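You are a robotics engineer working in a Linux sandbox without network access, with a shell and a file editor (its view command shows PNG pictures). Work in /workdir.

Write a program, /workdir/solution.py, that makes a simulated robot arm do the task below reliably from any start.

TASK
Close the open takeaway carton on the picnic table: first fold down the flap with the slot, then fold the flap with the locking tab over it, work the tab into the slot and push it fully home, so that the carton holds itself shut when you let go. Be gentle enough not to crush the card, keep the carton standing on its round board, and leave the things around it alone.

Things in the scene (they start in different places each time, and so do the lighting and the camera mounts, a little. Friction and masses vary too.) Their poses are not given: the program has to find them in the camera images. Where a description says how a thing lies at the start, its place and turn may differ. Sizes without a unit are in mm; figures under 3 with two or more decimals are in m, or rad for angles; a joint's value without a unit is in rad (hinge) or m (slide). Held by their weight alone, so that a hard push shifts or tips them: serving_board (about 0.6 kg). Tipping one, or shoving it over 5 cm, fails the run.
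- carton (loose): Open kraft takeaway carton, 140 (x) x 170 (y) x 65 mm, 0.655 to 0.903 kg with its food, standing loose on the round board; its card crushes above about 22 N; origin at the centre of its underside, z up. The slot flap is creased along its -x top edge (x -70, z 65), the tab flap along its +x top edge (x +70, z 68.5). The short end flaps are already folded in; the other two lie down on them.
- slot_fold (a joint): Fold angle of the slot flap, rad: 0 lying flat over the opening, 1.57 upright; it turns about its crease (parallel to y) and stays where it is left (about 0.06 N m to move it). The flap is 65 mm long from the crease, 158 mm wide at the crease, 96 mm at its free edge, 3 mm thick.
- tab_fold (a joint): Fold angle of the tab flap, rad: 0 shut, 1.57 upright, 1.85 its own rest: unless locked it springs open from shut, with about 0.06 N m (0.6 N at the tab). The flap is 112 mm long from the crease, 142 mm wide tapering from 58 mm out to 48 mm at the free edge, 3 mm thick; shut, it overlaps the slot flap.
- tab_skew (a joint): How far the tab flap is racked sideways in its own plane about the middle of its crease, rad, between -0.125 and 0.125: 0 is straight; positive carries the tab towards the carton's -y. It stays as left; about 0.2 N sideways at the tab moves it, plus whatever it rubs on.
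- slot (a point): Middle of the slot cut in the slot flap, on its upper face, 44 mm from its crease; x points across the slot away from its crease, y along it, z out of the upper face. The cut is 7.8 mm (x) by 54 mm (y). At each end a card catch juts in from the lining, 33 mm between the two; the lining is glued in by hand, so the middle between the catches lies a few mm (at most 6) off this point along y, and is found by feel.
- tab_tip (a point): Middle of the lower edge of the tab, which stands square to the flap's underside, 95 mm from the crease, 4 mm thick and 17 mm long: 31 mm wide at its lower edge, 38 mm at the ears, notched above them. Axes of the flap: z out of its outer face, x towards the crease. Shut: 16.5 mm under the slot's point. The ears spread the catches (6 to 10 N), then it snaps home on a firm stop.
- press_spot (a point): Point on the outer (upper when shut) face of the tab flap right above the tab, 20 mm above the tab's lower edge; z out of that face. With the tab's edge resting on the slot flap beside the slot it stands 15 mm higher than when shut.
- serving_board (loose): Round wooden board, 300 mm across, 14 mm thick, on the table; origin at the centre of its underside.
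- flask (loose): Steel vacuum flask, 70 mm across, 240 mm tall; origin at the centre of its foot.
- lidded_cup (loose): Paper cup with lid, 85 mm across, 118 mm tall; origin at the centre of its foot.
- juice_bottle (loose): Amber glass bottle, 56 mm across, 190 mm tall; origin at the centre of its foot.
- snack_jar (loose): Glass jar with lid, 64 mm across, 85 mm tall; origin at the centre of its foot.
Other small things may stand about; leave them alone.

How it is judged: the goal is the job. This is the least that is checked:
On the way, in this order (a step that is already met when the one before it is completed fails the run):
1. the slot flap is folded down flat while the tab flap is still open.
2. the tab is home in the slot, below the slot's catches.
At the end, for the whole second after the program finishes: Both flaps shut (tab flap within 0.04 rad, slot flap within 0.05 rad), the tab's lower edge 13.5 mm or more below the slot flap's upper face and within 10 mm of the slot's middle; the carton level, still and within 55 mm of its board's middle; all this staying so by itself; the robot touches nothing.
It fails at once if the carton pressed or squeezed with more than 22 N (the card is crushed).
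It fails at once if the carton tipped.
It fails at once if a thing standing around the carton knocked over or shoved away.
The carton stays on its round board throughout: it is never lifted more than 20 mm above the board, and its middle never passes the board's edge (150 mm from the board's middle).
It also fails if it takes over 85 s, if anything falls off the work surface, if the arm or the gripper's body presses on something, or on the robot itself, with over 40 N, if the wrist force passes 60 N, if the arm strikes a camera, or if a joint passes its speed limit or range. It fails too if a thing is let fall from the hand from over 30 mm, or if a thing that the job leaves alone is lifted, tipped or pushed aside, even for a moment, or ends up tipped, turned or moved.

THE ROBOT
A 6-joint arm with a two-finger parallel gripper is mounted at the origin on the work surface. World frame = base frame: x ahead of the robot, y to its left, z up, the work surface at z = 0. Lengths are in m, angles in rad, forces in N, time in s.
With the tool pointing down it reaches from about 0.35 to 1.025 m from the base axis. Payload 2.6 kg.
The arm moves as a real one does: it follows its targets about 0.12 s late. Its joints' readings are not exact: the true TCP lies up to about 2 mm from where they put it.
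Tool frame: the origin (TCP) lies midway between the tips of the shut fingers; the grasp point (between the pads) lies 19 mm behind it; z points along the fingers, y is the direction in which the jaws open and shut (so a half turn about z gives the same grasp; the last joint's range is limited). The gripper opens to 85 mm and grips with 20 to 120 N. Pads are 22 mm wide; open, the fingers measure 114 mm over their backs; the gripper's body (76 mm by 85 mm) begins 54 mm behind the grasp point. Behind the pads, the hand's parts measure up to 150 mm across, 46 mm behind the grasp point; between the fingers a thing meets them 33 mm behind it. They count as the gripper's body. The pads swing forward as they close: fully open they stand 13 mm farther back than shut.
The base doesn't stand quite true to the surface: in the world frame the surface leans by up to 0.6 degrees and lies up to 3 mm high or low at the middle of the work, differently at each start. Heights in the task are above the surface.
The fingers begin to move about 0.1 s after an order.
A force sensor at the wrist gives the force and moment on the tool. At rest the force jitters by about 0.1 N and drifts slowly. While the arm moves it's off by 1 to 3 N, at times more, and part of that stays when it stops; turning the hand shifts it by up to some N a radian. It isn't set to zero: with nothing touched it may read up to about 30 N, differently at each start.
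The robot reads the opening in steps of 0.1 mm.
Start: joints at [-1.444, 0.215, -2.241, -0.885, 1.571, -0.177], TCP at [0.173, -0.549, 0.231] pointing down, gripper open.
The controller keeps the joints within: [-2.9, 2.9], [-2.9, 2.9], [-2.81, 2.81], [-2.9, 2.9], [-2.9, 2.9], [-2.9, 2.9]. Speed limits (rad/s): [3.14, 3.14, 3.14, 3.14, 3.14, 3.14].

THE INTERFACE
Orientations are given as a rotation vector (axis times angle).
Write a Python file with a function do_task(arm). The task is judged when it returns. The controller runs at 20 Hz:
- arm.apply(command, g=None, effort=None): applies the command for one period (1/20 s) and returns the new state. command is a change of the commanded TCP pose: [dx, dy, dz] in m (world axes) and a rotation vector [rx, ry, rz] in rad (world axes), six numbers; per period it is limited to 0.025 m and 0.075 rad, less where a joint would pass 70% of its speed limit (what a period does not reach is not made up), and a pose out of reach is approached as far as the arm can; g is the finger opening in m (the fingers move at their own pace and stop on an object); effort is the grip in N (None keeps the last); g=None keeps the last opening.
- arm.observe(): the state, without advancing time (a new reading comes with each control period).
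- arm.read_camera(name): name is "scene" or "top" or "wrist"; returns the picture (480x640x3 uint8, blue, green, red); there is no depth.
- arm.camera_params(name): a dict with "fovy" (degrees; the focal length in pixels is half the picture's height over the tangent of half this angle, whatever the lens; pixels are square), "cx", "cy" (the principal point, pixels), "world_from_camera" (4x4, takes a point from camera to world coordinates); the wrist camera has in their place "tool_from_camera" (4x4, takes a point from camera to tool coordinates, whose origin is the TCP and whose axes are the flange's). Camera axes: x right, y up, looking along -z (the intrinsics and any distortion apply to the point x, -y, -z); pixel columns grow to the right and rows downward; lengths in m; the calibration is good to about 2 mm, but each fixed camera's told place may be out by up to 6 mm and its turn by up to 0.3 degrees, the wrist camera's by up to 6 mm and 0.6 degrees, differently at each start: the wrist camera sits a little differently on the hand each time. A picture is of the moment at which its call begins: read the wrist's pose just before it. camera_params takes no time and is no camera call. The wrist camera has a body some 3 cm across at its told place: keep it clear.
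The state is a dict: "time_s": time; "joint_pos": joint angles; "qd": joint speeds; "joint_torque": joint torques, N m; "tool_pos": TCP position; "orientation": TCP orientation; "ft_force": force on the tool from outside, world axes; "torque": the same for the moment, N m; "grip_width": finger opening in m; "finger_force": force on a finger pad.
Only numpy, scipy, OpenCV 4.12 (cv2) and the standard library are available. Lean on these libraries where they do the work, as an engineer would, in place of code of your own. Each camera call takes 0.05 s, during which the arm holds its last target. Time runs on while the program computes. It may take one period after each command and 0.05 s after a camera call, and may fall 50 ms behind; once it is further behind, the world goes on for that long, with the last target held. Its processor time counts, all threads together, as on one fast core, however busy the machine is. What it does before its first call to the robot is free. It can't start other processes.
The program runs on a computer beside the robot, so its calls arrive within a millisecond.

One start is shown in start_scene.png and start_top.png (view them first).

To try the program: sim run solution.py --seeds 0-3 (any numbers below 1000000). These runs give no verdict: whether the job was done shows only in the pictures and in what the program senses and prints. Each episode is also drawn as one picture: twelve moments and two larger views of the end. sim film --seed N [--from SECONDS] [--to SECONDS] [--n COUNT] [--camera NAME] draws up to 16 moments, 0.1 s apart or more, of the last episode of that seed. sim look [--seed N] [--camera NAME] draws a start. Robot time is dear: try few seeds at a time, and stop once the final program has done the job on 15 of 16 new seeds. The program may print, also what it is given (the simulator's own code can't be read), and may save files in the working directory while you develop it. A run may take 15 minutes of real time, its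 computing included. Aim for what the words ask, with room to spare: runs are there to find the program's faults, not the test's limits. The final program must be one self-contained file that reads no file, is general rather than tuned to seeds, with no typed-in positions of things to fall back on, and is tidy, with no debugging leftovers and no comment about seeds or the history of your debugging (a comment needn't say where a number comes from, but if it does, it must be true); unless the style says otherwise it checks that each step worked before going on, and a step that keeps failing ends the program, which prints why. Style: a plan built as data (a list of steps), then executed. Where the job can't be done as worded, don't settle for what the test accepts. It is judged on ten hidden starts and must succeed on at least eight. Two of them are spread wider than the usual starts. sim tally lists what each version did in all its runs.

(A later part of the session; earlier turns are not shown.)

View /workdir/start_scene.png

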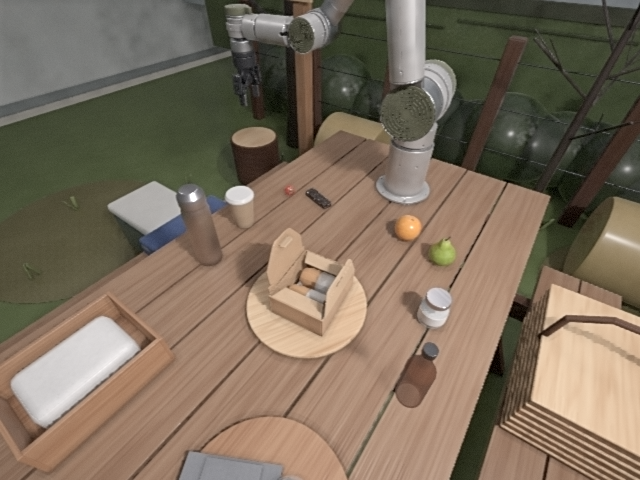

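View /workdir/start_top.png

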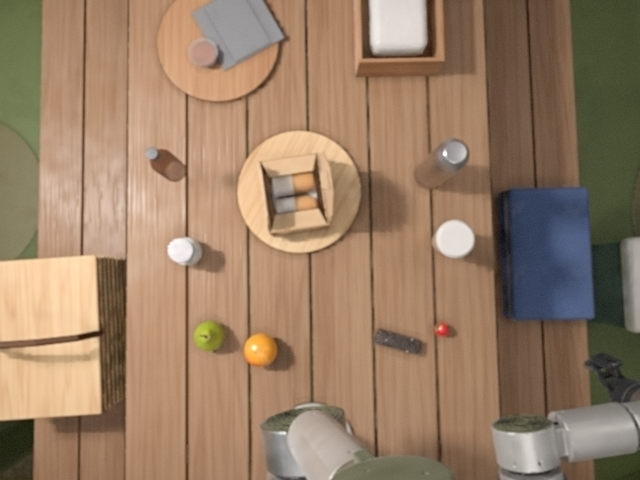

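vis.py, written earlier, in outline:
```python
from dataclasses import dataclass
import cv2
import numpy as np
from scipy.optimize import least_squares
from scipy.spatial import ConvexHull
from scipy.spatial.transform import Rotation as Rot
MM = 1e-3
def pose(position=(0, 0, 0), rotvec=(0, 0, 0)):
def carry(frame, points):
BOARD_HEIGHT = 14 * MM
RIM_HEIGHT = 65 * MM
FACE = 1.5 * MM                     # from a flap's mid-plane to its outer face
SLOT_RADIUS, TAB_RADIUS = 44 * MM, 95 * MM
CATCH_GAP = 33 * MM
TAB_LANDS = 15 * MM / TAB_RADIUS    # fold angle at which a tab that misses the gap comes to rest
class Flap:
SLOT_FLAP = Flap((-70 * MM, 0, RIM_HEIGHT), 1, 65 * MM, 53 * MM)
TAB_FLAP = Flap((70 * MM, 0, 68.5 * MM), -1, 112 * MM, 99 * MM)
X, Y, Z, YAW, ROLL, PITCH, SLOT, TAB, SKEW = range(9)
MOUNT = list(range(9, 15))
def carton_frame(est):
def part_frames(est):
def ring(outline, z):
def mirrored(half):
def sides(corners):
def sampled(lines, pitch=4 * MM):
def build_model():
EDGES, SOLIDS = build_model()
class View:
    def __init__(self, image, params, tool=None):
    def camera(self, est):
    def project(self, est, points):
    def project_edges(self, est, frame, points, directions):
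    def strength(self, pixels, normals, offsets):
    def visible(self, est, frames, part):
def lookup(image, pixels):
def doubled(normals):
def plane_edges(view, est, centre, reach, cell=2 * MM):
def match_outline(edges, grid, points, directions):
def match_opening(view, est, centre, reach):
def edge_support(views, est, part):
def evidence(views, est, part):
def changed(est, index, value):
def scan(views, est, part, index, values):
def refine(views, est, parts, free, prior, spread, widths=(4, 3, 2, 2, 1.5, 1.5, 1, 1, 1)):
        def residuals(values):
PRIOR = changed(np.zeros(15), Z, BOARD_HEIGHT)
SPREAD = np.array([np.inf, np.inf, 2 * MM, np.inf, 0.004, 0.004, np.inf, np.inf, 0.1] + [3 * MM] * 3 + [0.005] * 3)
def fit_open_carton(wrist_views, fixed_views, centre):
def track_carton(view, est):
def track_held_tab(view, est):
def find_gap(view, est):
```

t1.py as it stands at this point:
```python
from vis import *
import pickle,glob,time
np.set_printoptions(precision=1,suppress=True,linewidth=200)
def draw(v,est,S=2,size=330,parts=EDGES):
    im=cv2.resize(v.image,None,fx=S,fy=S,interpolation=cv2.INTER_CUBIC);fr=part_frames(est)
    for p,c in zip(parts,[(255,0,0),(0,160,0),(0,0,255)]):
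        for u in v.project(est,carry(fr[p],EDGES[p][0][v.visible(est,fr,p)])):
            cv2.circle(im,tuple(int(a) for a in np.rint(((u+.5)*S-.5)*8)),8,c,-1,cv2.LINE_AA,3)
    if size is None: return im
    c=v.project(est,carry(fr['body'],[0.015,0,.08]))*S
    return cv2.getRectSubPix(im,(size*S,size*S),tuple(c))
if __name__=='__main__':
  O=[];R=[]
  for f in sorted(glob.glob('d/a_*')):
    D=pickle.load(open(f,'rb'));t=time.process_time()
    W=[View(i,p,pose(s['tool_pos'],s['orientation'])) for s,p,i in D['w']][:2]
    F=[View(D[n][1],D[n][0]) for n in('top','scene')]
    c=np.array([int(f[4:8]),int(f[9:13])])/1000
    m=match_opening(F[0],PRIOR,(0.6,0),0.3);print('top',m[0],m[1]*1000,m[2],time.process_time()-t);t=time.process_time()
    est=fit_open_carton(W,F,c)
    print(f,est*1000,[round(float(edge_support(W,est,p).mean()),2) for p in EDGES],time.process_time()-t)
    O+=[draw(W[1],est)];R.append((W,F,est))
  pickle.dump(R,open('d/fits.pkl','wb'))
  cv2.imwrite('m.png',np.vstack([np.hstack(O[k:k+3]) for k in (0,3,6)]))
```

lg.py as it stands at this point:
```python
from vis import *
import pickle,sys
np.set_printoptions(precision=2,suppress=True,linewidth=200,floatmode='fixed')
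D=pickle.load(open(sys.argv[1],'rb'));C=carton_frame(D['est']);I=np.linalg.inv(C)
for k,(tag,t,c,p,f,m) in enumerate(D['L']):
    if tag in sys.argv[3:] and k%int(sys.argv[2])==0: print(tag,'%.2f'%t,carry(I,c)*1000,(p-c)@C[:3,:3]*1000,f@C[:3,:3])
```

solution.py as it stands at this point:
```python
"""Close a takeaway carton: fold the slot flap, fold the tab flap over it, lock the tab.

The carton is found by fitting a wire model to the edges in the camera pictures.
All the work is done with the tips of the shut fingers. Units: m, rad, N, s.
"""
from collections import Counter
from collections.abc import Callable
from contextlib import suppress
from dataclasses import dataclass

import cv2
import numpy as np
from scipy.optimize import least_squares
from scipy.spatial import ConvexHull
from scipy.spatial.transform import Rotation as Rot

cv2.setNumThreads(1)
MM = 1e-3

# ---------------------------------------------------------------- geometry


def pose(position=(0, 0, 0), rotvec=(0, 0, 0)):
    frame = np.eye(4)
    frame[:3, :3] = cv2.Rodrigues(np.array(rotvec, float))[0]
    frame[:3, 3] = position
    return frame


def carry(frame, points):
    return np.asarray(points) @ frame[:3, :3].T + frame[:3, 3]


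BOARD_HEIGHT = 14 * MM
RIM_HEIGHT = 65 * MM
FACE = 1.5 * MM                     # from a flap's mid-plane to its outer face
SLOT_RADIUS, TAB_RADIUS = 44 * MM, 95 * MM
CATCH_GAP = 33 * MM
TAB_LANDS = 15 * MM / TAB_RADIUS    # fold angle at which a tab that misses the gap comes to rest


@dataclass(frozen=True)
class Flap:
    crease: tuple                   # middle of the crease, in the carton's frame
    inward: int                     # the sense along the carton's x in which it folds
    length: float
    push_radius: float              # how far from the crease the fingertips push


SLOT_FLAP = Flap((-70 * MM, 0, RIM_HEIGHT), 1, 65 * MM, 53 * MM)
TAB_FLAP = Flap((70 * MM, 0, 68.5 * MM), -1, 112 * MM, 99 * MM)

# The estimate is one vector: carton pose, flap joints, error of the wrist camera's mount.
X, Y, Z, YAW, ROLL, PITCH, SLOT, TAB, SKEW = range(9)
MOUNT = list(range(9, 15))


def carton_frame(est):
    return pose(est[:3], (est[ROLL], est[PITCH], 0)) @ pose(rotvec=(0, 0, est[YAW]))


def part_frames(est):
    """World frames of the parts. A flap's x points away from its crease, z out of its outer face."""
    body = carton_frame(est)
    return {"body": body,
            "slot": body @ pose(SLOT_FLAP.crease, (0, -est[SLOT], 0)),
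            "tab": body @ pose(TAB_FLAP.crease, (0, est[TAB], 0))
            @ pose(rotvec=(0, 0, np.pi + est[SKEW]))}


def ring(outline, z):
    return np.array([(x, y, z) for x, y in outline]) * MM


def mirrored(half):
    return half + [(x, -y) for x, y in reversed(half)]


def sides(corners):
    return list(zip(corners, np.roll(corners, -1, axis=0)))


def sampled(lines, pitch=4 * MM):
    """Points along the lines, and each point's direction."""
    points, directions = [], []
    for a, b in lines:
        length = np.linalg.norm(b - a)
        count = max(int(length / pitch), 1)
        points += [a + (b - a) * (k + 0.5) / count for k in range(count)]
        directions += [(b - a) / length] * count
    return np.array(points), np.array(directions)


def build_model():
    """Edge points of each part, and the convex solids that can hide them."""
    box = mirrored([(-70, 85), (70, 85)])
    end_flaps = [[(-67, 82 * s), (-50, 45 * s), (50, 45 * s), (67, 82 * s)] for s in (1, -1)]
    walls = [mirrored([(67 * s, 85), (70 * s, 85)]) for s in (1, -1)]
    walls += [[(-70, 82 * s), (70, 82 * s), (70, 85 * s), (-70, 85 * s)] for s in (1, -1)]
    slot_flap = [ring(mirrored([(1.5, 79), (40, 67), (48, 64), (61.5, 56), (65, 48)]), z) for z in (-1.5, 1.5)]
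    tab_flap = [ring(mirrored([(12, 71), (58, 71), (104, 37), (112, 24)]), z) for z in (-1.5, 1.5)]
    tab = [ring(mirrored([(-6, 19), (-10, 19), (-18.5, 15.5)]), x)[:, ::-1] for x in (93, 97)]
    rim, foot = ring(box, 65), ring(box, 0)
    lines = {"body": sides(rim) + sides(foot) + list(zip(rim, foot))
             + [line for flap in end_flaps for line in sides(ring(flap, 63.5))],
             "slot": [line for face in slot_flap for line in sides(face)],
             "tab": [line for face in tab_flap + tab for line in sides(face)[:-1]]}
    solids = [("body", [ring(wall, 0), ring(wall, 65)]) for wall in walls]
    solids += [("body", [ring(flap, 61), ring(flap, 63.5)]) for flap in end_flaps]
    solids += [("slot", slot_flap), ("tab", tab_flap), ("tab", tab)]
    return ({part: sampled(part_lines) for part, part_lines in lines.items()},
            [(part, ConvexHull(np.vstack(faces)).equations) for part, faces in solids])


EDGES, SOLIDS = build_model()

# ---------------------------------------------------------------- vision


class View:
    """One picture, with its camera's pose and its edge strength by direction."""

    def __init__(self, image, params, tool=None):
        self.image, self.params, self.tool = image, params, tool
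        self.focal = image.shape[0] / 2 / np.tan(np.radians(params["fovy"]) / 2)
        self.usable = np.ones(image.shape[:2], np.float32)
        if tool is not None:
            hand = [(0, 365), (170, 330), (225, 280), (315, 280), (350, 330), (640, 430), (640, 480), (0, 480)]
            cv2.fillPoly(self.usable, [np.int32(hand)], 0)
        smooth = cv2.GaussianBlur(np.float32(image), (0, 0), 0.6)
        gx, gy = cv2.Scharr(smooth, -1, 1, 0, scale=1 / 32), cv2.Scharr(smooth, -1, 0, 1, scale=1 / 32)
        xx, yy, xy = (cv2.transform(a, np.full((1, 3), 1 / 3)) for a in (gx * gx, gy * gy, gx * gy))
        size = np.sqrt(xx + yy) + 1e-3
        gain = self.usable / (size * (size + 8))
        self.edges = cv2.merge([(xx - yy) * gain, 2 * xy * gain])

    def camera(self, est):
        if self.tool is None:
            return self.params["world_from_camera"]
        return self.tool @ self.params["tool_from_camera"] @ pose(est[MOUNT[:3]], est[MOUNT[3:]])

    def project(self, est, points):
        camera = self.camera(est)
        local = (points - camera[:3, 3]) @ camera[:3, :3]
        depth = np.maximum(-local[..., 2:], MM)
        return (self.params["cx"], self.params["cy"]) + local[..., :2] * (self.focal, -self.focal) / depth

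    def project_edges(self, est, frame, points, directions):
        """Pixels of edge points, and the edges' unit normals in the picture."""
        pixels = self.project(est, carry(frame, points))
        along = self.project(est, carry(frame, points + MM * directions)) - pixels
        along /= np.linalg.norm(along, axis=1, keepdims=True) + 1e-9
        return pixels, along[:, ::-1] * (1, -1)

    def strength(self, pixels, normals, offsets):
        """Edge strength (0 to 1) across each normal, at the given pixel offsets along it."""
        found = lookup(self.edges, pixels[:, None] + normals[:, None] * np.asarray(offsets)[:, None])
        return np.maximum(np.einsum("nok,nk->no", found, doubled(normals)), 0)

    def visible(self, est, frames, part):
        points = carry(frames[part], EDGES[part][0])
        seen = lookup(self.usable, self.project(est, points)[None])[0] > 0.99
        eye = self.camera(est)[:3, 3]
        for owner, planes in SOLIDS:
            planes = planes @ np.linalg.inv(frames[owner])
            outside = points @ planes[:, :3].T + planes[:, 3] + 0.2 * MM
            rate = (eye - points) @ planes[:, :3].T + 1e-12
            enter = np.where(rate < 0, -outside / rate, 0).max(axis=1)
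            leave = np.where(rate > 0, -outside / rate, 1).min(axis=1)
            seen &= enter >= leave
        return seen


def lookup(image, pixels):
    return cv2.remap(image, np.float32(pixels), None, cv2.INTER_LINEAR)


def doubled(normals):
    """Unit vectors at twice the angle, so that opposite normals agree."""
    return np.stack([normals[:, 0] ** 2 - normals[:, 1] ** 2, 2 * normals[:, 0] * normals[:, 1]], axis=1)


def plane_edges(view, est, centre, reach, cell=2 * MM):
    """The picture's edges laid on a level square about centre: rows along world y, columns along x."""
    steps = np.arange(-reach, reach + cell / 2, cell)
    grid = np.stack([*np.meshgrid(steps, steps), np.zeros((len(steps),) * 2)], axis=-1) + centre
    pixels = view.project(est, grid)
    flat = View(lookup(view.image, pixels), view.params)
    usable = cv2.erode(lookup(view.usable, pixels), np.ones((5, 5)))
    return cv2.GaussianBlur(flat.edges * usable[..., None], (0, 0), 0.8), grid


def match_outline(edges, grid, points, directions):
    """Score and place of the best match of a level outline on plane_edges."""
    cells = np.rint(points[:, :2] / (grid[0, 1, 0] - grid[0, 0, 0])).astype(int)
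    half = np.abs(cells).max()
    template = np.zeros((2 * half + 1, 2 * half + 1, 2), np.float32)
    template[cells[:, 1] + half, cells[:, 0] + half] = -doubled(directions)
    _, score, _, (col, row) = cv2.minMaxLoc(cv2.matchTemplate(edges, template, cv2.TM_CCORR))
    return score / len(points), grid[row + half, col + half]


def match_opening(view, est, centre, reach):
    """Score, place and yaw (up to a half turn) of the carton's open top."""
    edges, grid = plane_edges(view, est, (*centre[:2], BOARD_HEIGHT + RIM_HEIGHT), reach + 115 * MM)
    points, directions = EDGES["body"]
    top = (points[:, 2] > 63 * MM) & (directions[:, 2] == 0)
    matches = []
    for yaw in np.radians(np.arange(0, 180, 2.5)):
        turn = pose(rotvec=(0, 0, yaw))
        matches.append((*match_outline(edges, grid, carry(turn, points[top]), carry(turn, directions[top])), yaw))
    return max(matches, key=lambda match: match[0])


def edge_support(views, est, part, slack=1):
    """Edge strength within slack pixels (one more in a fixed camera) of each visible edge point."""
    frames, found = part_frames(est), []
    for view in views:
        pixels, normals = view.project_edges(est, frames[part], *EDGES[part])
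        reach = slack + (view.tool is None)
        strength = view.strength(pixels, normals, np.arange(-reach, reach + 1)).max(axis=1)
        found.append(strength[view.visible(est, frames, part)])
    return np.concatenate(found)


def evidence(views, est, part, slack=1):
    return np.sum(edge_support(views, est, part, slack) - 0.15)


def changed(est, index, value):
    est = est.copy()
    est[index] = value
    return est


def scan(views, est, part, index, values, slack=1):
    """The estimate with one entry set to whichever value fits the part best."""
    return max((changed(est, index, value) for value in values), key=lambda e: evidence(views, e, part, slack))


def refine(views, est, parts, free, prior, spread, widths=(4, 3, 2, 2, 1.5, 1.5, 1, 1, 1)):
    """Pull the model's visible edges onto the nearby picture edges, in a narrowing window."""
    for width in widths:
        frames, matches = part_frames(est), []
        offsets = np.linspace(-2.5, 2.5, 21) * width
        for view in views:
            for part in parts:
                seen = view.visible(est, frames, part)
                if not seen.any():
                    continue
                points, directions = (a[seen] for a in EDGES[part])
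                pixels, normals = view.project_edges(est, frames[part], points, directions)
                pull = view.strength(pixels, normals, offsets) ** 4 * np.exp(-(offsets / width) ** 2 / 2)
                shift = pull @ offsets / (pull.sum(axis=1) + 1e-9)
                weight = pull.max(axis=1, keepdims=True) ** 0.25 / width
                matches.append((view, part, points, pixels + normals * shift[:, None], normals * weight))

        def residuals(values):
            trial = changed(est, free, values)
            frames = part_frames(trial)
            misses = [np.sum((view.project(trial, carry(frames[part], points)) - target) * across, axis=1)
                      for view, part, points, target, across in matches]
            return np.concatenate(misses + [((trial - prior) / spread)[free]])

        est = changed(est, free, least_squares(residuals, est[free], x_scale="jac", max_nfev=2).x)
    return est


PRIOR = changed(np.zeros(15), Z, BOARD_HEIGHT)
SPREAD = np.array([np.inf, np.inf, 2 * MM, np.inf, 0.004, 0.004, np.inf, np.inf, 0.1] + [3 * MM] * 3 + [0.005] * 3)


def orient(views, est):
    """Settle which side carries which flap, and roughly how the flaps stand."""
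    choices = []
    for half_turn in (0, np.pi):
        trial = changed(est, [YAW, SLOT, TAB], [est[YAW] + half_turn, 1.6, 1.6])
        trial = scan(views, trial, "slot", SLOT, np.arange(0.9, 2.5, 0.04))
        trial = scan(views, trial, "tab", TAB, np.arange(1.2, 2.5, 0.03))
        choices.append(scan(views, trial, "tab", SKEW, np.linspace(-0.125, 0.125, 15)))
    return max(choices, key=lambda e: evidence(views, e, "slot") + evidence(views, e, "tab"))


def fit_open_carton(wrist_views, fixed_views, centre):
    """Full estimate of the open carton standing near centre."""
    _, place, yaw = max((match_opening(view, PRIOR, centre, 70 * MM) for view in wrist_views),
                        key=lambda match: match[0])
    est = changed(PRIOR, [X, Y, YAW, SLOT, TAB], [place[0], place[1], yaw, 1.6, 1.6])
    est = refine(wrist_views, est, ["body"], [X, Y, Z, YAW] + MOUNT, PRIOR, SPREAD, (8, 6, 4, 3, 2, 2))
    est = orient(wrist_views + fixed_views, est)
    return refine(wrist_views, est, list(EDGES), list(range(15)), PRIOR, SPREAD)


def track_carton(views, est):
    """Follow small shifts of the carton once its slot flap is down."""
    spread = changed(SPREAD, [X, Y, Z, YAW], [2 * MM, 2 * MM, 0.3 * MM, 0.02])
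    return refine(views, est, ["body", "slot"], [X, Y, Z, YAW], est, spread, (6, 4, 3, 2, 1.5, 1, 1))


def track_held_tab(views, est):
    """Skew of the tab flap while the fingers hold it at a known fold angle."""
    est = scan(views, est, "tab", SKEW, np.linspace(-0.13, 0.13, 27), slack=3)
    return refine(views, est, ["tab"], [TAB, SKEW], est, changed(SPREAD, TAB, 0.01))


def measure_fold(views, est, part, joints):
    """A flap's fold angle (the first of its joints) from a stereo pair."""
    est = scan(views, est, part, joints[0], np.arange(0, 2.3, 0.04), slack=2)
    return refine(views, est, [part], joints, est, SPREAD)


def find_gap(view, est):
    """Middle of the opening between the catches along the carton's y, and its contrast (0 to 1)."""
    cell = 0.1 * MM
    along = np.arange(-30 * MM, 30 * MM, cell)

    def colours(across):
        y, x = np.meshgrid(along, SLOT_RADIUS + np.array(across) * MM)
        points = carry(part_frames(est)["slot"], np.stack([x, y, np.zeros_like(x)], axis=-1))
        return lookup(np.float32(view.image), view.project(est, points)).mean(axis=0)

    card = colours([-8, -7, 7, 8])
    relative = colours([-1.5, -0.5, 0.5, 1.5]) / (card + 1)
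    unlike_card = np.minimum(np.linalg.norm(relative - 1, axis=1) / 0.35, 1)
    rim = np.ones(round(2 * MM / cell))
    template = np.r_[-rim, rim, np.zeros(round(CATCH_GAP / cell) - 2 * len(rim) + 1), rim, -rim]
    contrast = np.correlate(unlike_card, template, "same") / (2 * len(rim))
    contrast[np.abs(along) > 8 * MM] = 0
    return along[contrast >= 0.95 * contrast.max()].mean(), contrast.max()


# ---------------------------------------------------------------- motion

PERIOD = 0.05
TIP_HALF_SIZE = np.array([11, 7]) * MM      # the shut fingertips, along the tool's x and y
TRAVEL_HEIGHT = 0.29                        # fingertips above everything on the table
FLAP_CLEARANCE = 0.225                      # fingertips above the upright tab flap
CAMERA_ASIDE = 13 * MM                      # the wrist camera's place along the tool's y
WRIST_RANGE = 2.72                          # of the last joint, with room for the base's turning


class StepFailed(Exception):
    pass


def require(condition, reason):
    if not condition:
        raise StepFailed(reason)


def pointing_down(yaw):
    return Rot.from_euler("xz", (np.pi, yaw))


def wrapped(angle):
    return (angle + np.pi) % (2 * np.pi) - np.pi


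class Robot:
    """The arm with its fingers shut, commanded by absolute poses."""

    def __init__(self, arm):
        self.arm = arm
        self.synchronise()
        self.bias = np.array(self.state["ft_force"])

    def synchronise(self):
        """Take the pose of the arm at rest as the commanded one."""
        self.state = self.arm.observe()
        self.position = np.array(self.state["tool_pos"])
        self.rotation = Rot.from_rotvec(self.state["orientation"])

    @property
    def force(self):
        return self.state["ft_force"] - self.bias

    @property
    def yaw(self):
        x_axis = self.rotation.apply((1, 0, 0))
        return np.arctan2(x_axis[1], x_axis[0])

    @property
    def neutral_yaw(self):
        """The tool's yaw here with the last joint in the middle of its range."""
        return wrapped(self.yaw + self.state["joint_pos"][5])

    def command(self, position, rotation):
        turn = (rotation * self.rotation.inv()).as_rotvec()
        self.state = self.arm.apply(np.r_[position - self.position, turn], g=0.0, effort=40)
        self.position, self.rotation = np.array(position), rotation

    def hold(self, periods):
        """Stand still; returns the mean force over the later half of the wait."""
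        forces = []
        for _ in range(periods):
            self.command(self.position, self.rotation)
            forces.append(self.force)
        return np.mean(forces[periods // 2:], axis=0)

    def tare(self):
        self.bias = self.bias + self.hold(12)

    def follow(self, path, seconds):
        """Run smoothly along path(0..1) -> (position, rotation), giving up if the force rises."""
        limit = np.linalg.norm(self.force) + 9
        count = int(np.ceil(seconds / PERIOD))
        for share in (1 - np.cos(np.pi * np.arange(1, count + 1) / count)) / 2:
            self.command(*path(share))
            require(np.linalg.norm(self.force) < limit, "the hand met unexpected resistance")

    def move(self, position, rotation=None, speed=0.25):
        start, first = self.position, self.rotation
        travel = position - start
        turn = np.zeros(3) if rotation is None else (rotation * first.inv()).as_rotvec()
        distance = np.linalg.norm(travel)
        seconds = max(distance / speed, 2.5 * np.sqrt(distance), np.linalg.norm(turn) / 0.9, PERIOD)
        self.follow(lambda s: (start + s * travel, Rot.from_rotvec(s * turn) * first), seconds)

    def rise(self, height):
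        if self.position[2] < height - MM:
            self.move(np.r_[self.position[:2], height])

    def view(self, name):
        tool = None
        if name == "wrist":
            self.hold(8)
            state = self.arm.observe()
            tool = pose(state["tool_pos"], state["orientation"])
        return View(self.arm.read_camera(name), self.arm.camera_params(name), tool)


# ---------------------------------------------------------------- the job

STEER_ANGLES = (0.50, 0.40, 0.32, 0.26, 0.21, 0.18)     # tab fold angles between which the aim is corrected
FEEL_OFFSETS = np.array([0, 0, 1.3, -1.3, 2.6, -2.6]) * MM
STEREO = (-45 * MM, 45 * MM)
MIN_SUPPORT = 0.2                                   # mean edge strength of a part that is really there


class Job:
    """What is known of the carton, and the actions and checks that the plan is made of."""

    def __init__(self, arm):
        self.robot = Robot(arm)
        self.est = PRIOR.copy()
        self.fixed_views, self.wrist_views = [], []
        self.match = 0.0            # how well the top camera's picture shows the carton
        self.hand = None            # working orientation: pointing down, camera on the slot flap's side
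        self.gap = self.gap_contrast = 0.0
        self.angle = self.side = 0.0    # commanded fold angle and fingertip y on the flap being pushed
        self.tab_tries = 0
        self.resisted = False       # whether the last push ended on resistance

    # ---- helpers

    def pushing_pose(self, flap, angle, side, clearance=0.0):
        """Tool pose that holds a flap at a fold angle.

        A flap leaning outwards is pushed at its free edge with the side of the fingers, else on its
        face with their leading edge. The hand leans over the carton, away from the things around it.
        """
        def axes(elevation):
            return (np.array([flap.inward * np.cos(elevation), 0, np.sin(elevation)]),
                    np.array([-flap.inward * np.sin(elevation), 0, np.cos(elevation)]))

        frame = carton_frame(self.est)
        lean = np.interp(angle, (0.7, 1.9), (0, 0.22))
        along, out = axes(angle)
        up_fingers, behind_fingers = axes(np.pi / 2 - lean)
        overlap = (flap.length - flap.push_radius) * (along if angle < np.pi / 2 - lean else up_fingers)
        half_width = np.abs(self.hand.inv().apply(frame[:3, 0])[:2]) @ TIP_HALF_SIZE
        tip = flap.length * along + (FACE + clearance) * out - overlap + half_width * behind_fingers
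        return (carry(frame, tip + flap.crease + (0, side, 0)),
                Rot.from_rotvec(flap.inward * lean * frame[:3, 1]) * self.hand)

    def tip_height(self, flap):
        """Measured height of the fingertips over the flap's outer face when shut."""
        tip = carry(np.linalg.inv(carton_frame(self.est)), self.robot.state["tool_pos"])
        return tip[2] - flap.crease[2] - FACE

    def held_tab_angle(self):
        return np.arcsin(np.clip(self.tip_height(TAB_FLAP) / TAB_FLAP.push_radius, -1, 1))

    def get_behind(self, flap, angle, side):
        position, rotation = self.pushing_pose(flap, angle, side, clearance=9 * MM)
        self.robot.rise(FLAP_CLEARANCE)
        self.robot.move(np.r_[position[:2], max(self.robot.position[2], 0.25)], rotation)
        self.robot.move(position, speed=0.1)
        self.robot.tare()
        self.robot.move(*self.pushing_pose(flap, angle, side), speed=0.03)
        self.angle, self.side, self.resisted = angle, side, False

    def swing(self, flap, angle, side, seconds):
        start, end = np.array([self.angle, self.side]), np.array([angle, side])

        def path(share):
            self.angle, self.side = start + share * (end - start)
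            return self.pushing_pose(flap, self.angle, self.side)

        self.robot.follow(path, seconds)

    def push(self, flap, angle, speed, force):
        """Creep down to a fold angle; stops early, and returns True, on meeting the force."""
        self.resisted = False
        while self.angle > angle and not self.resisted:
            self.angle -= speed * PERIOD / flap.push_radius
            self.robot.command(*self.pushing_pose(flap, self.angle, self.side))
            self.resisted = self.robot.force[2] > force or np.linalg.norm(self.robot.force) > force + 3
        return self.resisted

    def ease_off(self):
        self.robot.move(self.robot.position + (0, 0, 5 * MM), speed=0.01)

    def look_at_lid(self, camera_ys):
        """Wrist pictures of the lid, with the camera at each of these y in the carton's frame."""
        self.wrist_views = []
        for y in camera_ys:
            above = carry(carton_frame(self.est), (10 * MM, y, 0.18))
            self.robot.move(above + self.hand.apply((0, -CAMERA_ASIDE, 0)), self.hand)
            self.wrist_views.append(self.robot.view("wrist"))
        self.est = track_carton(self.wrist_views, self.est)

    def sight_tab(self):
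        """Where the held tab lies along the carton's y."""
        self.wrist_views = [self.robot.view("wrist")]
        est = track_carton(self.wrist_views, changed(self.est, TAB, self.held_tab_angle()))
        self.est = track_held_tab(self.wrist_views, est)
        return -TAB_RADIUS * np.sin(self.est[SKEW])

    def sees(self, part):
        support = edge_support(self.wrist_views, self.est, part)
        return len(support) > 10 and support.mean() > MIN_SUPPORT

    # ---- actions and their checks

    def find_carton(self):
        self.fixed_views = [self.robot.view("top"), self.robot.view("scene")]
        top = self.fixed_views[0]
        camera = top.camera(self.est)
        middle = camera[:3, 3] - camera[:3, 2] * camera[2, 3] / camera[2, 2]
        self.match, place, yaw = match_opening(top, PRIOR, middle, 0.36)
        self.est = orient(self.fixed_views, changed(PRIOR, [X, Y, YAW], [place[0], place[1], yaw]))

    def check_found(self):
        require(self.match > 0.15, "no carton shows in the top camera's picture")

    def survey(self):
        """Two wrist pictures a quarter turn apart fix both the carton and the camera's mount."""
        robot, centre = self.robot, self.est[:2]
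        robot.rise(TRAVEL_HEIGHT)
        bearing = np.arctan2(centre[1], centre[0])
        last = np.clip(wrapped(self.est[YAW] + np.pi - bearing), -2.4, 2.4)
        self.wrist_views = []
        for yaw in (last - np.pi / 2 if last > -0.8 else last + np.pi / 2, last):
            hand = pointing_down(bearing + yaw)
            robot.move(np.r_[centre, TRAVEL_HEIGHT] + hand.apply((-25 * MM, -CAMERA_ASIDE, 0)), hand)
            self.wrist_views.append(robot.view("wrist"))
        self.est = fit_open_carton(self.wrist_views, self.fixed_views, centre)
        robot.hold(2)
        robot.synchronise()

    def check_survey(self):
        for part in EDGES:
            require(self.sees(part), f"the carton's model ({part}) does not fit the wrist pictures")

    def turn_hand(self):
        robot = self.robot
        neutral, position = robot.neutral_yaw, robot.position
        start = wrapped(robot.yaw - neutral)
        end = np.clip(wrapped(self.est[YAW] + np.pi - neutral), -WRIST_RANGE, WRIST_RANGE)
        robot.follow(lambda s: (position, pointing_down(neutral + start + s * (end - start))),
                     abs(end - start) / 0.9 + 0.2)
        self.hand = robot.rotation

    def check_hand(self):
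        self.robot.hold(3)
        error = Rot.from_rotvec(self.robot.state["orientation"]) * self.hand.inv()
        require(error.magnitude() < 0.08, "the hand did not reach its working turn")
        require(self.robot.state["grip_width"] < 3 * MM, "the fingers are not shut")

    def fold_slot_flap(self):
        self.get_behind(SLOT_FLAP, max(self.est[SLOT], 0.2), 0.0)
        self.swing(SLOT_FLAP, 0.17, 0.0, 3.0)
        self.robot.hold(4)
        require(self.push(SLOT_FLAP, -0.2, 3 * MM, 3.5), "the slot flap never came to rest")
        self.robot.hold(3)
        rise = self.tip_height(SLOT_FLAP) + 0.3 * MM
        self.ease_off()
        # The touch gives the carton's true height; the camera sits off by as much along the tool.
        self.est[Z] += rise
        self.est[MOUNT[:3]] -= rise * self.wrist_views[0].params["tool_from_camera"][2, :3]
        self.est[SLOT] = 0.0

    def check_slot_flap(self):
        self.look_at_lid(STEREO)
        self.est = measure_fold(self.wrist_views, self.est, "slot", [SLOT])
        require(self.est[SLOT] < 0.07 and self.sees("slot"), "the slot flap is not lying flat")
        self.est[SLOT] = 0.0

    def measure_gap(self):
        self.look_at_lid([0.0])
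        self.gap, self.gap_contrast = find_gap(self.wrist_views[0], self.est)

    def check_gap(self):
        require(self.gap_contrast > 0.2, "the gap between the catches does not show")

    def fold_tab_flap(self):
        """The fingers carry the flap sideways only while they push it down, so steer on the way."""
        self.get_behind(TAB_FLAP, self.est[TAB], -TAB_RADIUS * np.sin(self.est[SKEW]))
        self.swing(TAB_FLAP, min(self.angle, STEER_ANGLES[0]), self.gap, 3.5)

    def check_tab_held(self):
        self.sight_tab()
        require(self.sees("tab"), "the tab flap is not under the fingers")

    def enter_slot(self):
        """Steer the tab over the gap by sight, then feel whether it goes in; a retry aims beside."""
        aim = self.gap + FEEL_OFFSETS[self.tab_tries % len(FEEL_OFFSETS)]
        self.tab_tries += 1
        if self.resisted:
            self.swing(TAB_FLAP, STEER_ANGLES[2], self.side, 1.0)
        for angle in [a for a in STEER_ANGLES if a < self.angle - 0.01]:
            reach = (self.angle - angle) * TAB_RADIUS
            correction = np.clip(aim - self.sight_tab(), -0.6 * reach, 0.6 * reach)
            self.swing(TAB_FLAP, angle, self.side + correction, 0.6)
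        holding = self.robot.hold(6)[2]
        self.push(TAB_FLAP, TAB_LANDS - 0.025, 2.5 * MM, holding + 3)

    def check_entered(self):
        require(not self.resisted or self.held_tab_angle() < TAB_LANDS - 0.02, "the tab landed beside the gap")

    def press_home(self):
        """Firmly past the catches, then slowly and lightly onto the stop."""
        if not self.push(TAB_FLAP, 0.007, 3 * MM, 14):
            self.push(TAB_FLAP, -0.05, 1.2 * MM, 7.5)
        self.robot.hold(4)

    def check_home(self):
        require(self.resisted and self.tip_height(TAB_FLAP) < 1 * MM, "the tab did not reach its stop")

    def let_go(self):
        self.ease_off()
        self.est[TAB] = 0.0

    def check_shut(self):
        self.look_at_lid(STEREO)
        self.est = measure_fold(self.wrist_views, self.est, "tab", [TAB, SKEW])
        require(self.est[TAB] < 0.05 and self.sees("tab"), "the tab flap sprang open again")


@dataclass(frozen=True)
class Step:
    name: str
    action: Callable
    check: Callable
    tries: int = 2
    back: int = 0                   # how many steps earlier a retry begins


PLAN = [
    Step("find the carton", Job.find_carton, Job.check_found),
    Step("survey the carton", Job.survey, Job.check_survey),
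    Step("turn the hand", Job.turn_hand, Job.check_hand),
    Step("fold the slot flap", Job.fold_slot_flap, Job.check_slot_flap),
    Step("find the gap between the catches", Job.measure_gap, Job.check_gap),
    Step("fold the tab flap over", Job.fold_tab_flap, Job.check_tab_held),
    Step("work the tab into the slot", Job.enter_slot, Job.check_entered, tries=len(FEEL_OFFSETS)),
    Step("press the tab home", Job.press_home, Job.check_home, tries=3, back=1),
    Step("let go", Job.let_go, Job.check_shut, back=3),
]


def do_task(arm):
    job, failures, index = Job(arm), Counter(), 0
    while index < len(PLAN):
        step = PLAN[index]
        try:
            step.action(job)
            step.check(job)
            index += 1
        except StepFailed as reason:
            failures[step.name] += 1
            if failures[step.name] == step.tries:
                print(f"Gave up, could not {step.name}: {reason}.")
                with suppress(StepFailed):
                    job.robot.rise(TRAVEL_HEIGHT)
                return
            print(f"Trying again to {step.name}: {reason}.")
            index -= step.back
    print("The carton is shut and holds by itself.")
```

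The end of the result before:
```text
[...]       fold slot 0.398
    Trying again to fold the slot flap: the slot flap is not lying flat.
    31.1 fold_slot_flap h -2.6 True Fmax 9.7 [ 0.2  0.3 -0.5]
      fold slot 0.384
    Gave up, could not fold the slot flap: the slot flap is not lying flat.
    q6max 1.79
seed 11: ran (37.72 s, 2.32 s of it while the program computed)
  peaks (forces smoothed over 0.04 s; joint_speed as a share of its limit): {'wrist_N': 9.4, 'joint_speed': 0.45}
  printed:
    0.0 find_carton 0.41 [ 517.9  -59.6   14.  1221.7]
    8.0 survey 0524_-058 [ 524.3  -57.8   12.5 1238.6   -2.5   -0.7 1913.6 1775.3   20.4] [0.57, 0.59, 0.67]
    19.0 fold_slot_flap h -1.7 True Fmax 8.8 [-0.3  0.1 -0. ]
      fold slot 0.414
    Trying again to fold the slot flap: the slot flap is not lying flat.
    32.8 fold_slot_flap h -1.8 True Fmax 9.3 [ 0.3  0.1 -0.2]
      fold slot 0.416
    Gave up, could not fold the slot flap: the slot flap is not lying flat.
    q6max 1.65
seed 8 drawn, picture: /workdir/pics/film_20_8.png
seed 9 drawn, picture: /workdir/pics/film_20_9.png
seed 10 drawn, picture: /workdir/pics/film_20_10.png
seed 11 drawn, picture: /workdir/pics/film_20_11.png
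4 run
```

```bash
cd /workdir; sed -i 's/from vis import/from solution import/' t1.py lg.py; cat > t4.py <<'E'
from t1 import *
O=[]
for f in sorted(glob.glob('d/r_*')):
    V=[v for v in pickle.load(open(f,'rb'))['V'] if v[0]=='check_slot_flap'][:2];W=[View(*v[2]) for v in V];e=V[0][1]
    print([(len(s),round(float(s.mean()),2)) for s in [edge_support(W,changed(e,SLOT,a),'slot',2) for a in np.arange(0,.6,.04)]])
    O.append(np.hstack([draw(W[0],changed(e,SLOT,0),2,None)[:500,300:1250],draw(W[0],e,2,None)[:500,300:1250]]))
cv2.imwrite('m.png',np.vstack(O[:3]))
E
python3 t4.py
```

View /workdir/m.png

```text
[(194, 0.68), (194, 0.69), (194, 0.66), (194, 0.63), (266, 0.6), (276, 0.58), (276, 0.58), (276, 0.59), (280, 0.6), (280, 0.61), (280, 0.62), (280, 0.62), (280, 0.57), (280, 0.48), (280, 0.41)]
[(194, 0.69), (194, 0.69), (194, 0.66), (194, 0.62), (266, 0.59), (276, 0.58), (276, 0.57), (276, 0.58), (280, 0.59), (280, 0.61), (280, 0.62), (280, 0.62), (280, 0.6), (280, 0.53), (280, 0.44)]
[(194, 0.66), (194, 0.67), (194, 0.64), (209, 0.61), (264, 0.59), (276, 0.57), (276, 0.58), (276, 0.59), (280, 0.59), (280, 0.58), (280, 0.58), (280, 0.58), (280, 0.54), (280, 0.48), (280, 0.43)]
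[(194, 0.72), (194, 0.73), (194, 0.71), (209, 0.69), (264, 0.68), (276, 0.66), (276, 0.65), (276, 0.67), (280, 0.67), (280, 0.67), (280, 0.66), (280, 0.65), (280, 0.59), (280, 0.5), (280, 0.43)]
```

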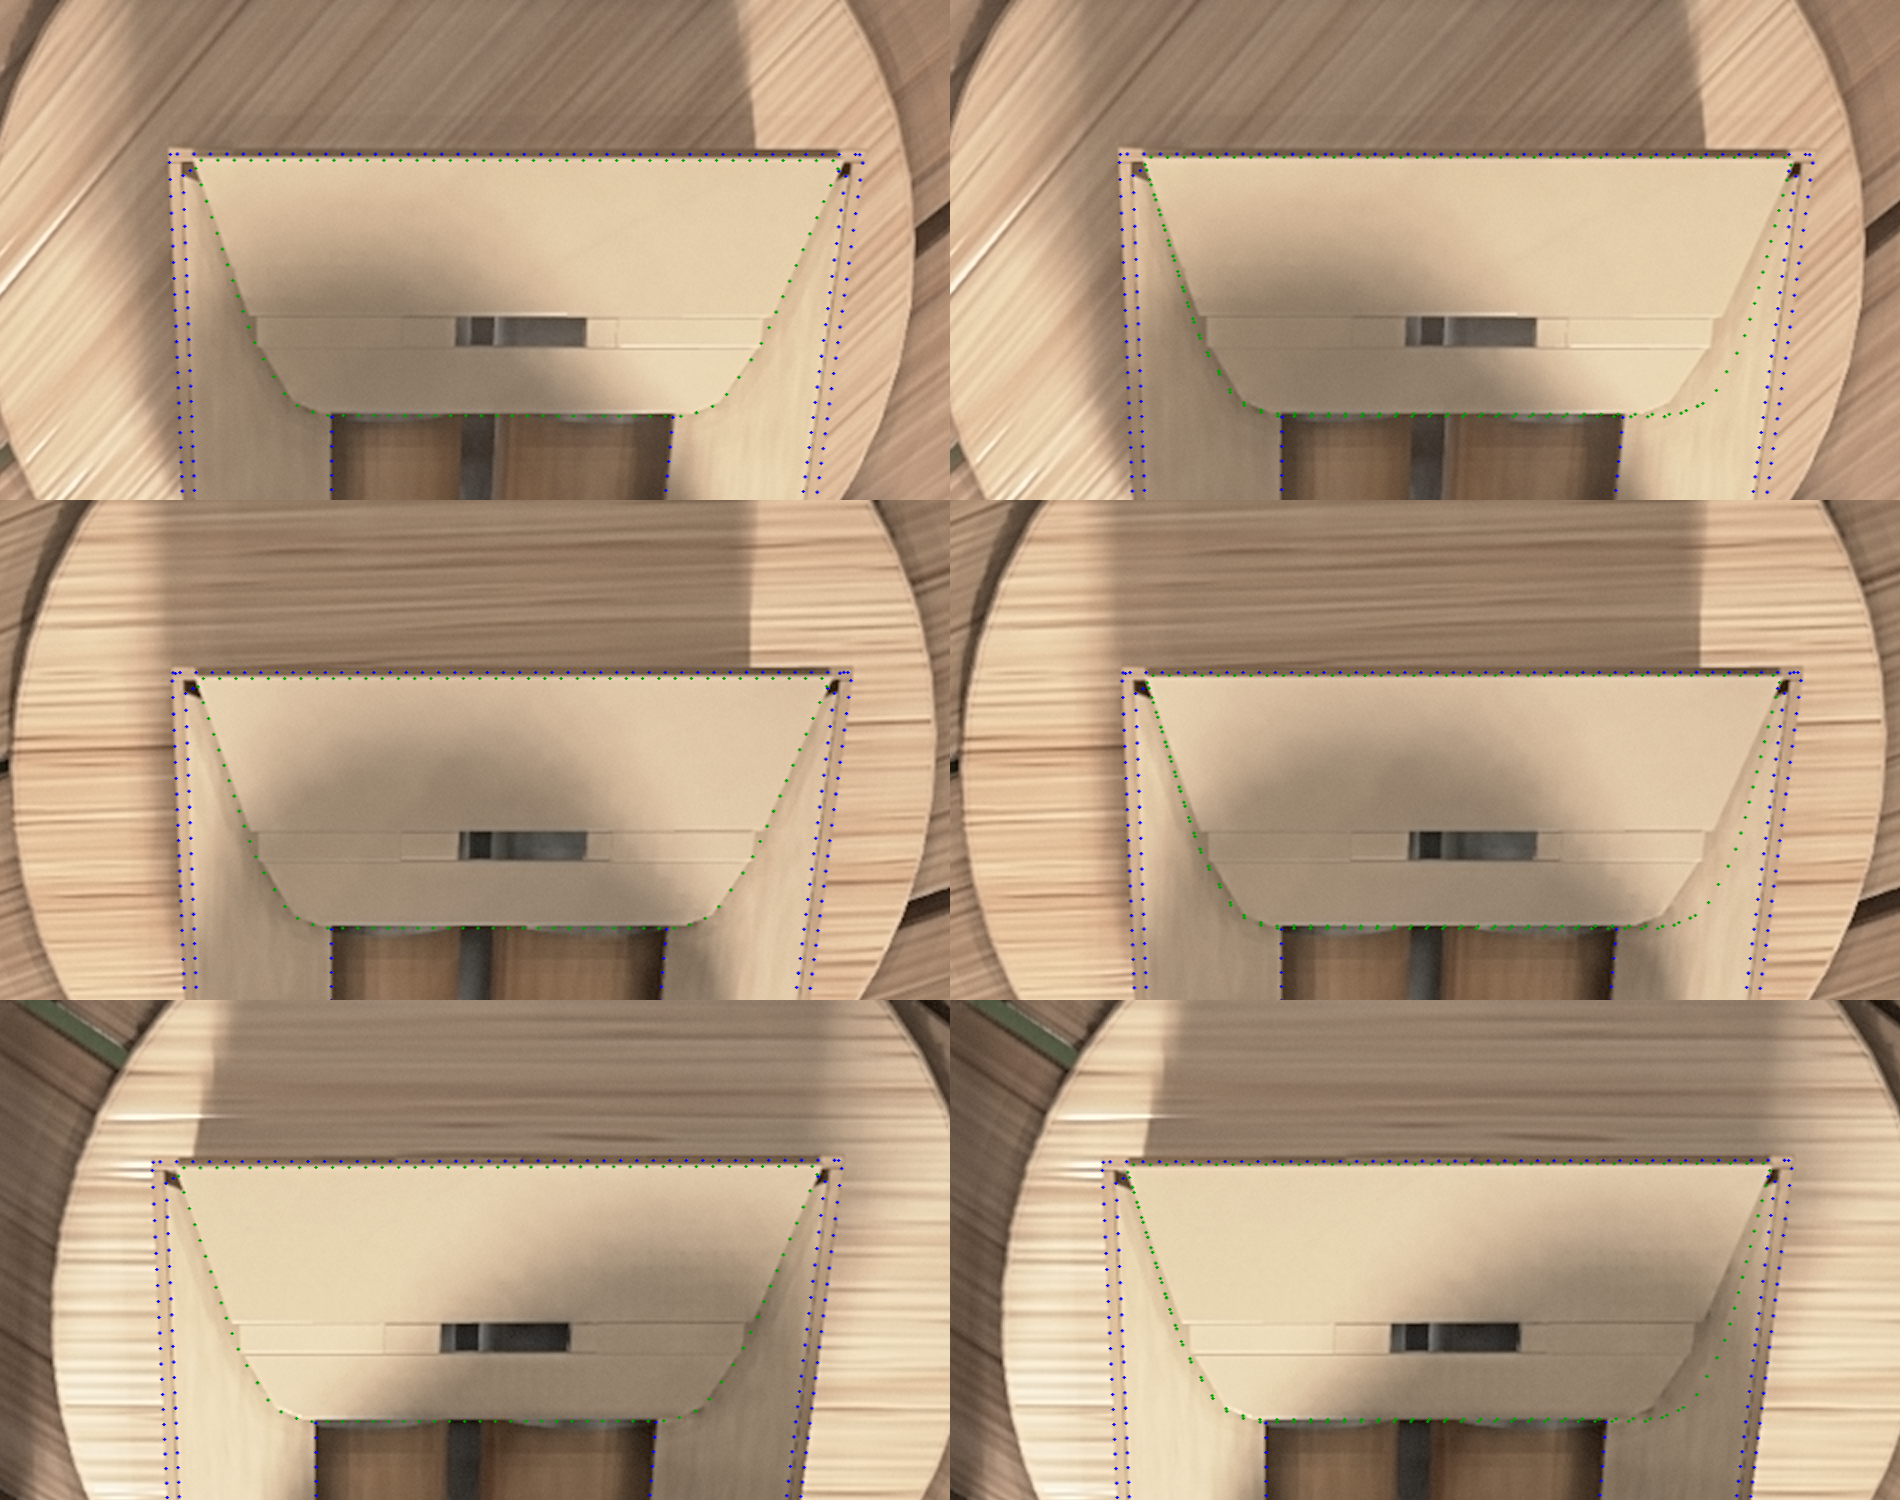

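```bash
cd /workdir; cat > ed.py <<'E'
s=open('solution.py').read()
def rep(a,b):
    global s
    assert s.count(a)==1,a
    s=s.replace(a,b);open('solution.py','w').write(s)
def span(a,b,new):
    global s
    i=s.index(a);j=s.index(b,i);s=s[:i]+new+s[j:];open('solution.py','w').write(s)
E
python3 - <<'E'
from ed import *
rep("box = mirrored([(-70, 85), (70, 85)])","box = mirrored([(-71.5, 85), (71.5, 85)])")
rep("[(67 * s, 85), (70 * s, 85)]","[(68.5 * s, 85), (71.5 * s, 85)]")
rep("(1.5, 79)","(0, 79)")
span("def evidence","def changed",'''def fit_quality(views, est, part, slack=1):
    """Mean edge support, marked down when little of the part is in sight."""
    support = edge_support(views, est, part, slack)
    return support.sum() / (len(support) + 10)


''')
rep("key=lambda e: evidence(views, e, part, slack))","key=lambda e: fit_quality(views, e, part, slack))")
rep('''    return max(choices, key=lambda e: evidence(views, e, "slot") + evidence(views, e, "tab"))''','''    return max(choices, key=lambda e: sum(np.sum(edge_support(views, e, part) - 0.15) for part in ("slot", "tab")))''')
span("        support = edge_support(self.wrist_views","\n    # ---- actions","        return fit_quality(self.wrist_views, self.est, part) > MIN_SUPPORT\n")
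rep("np.arange(0, 2.3, 0.04), slack=2)","np.arange(0, 2.3, 0.03))")
rep("        # The touch gives",'''        require(abs(rise) < 9 * MM, "the slot flap came to rest at the wrong height")\n        # The touch gives''')
rep("self.est[SLOT] < 0.07","self.est[SLOT] < 0.1")
E
cat > t5.py <<'E'
from t1 import *
def marg(views,est):
    o=[]
    for h in (0,np.pi):
        t=changed(est,[YAW,SLOT,TAB,SKEW],[est[YAW]+h,1.6,1.6,0]);t=scan(views,t,"slot",SLOT,np.arange(.9,2.5,.04));t=scan(views,t,"tab",TAB,np.arange(1.2,2.5,.03));t=scan(views,t,"tab",SKEW,np.linspace(-.125,.125,15))
        S=[edge_support(views,t,p) for p in('slot','tab')];o.append('%d %.2f %.2f |'%(sum((s-.15).sum() for s in S),S[0].mean(),S[1].mean()))
    return ' '.join(o)
S=[(W,F,e) for W,F,e in []]
for f in sorted(glob.glob('d/a_*')):
    D=pickle.load(open(f,'rb'))
    S.append(([View(i,p,pose(s['tool_pos'],s['orientation'])) for s,p,i in D['w']][:2],[View(D[n][1],D[n][0]) for n in('top','scene')]))
for f in sorted(glob.glob('d/r_*')):
    A=pickle.load(open(f,'rb'))['V'];g=lambda n:[View(*v[2]) for v in A if v[0]==n][:2]
    W=g('check_slot_flap');e=track_carton(W,changed([v for v in A if v[0]=='check_slot_flap'][0][1],SLOT,0));print(measure_fold(W,e,'slot',[SLOT])[SLOT],[round(float(fit_quality(W,changed(e,SLOT,a),'slot')),2) for a in np.arange(0,.5,.06)],[np.round(np.array(find_gap(w,e))*1000,1) for w in W])
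    S.append((g('survey'),g('find_carton')))
for W,F in S:
    e=fit_open_carton(W,F,match_opening(F[0],PRIOR,(.52,0),.36)[1]);print(e[:9]*1000,marg(W+F,e),' fixed ',marg(F,e))
E
python3 t5.py
```

```text
-0.0797637597937432 [0.58, 0.48, 0.46, 0.39, 0.39, 0.38, 0.4, 0.47, 0.5] [array([  3.6, 649.2]), array([  2.4, 654.8])]
-0.07860585143415749 [0.58, 0.49, 0.46, 0.4, 0.39, 0.38, 0.4, 0.46, 0.51] [array([  5.4, 627.1]), array([  4.1, 673.7])]
-0.08602113139765491 [0.54, 0.49, 0.48, 0.43, 0.42, 0.42, 0.42, 0.47, 0.48] [array([  4.2, 627.6]), array([  2.9, 607.3])]
-0.045915093395908095 [0.61, 0.55, 0.53, 0.48, 0.48, 0.49, 0.52, 0.57, 0.54] [array([  4.6, 701.1]), array([  3.5, 655.2])]
[ 486.2   86.    14.5  850.4    2.     3.3 1275.1 1696.2   39.7] 352 0.52 0.47 | 201 0.40 0.30 |  fixed  210 0.51 0.50 | 135 0.42 0.34 |
[ 522.2  -58.4   12.  1241.3   -0.    -2.6 1922.1 1779.     9.8] 468 0.63 0.57 | 273 0.41 0.43 |  fixed  275 0.70 0.55 | 182 0.39 0.51 |
[ 549.7 -157.6   13.4 4413.7   -2.2    1.1 1537.  1961.9   80.6] 438 0.61 0.54 | 309 0.47 0.40 |  fixed  261 0.62 0.59 | 185 0.46 0.52 |
[ 484.5   -2.4   13.  5742.7    6.9    0.7 1254.  2006.5   69.7] 465 0.60 0.58 | 278 0.49 0.33 |  fixed  248 0.58 0.61 | 167 0.51 0.37 |
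[ 540.1  179.5   14.3 2141.9    1.     2.8 1328.  1716.5    5.6] 449 0.57 0.62 | 289 0.45 0.42 |  fixed  256 0.56 0.63 | 211 0.54 0.51 |
[ 541.   -13.2   16.5 4335.3    0.4    1.7 1709.2 1526.7  -35.1] 418 0.56 0.56 | 255 0.39 0.41 |  fixed  240 0.55 0.56 | 178 0.46 0.47 |
[ 550.6  -74.3   13.5 2431.9   -1.4    0.3 1843.2 1738.3  105.5] 477 0.61 0.62 | 280 0.45 0.40 |  fixed  280 0.67 0.60 | 217 0.58 0.48 |
[ 592.9  -12.1   15.  3689.6    5.1    0.1 1779.9 1707.7   13.5] 423 0.58 0.52 | 201 0.34 0.35 |  fixed  245 0.58 0.53 | 166 0.43 0.46 |
[ 585.5  132.4   14.2 6134.3    2.8   -0.8 1646.1 1472.8   77. ] 412 0.69 0.53 | 213 0.34 0.43 |  fixed  291 0.74 0.56 | 197 0.48 0.48 |
[ 485.9   85.4   14.5  848.9   -0.1    3.2 1268.3 1701.4   42.2] 410 0.54 0.52 | 254 0.41 0.33 |  fixed  208 0.51 0.50 | 135 0.43 0.34 |
[ 524.   -58.2   12.3 1239.7   -4.5    1.6 1912.3 1779.5   20.6] 477 0.63 0.57 | 329 0.43 0.44 |  fixed  271 0.68 0.55 | 170 0.37 0.50 |
[ 539.1  180.    14.2 2140.5   -2.1    2.8 1348.3 1707.7   10.3] 444 0.55 0.59 | 312 0.42 0.43 |  fixed  257 0.57 0.62 | 214 0.54 0.52 |
[ 549.7 -158.3   13.5 4416.7    3.     4.2 1520.  1969.1   77.8] 447 0.58 0.56 | 345 0.48 0.42 |  fixed  266 0.63 0.59 | 192 0.46 0.53 |
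```

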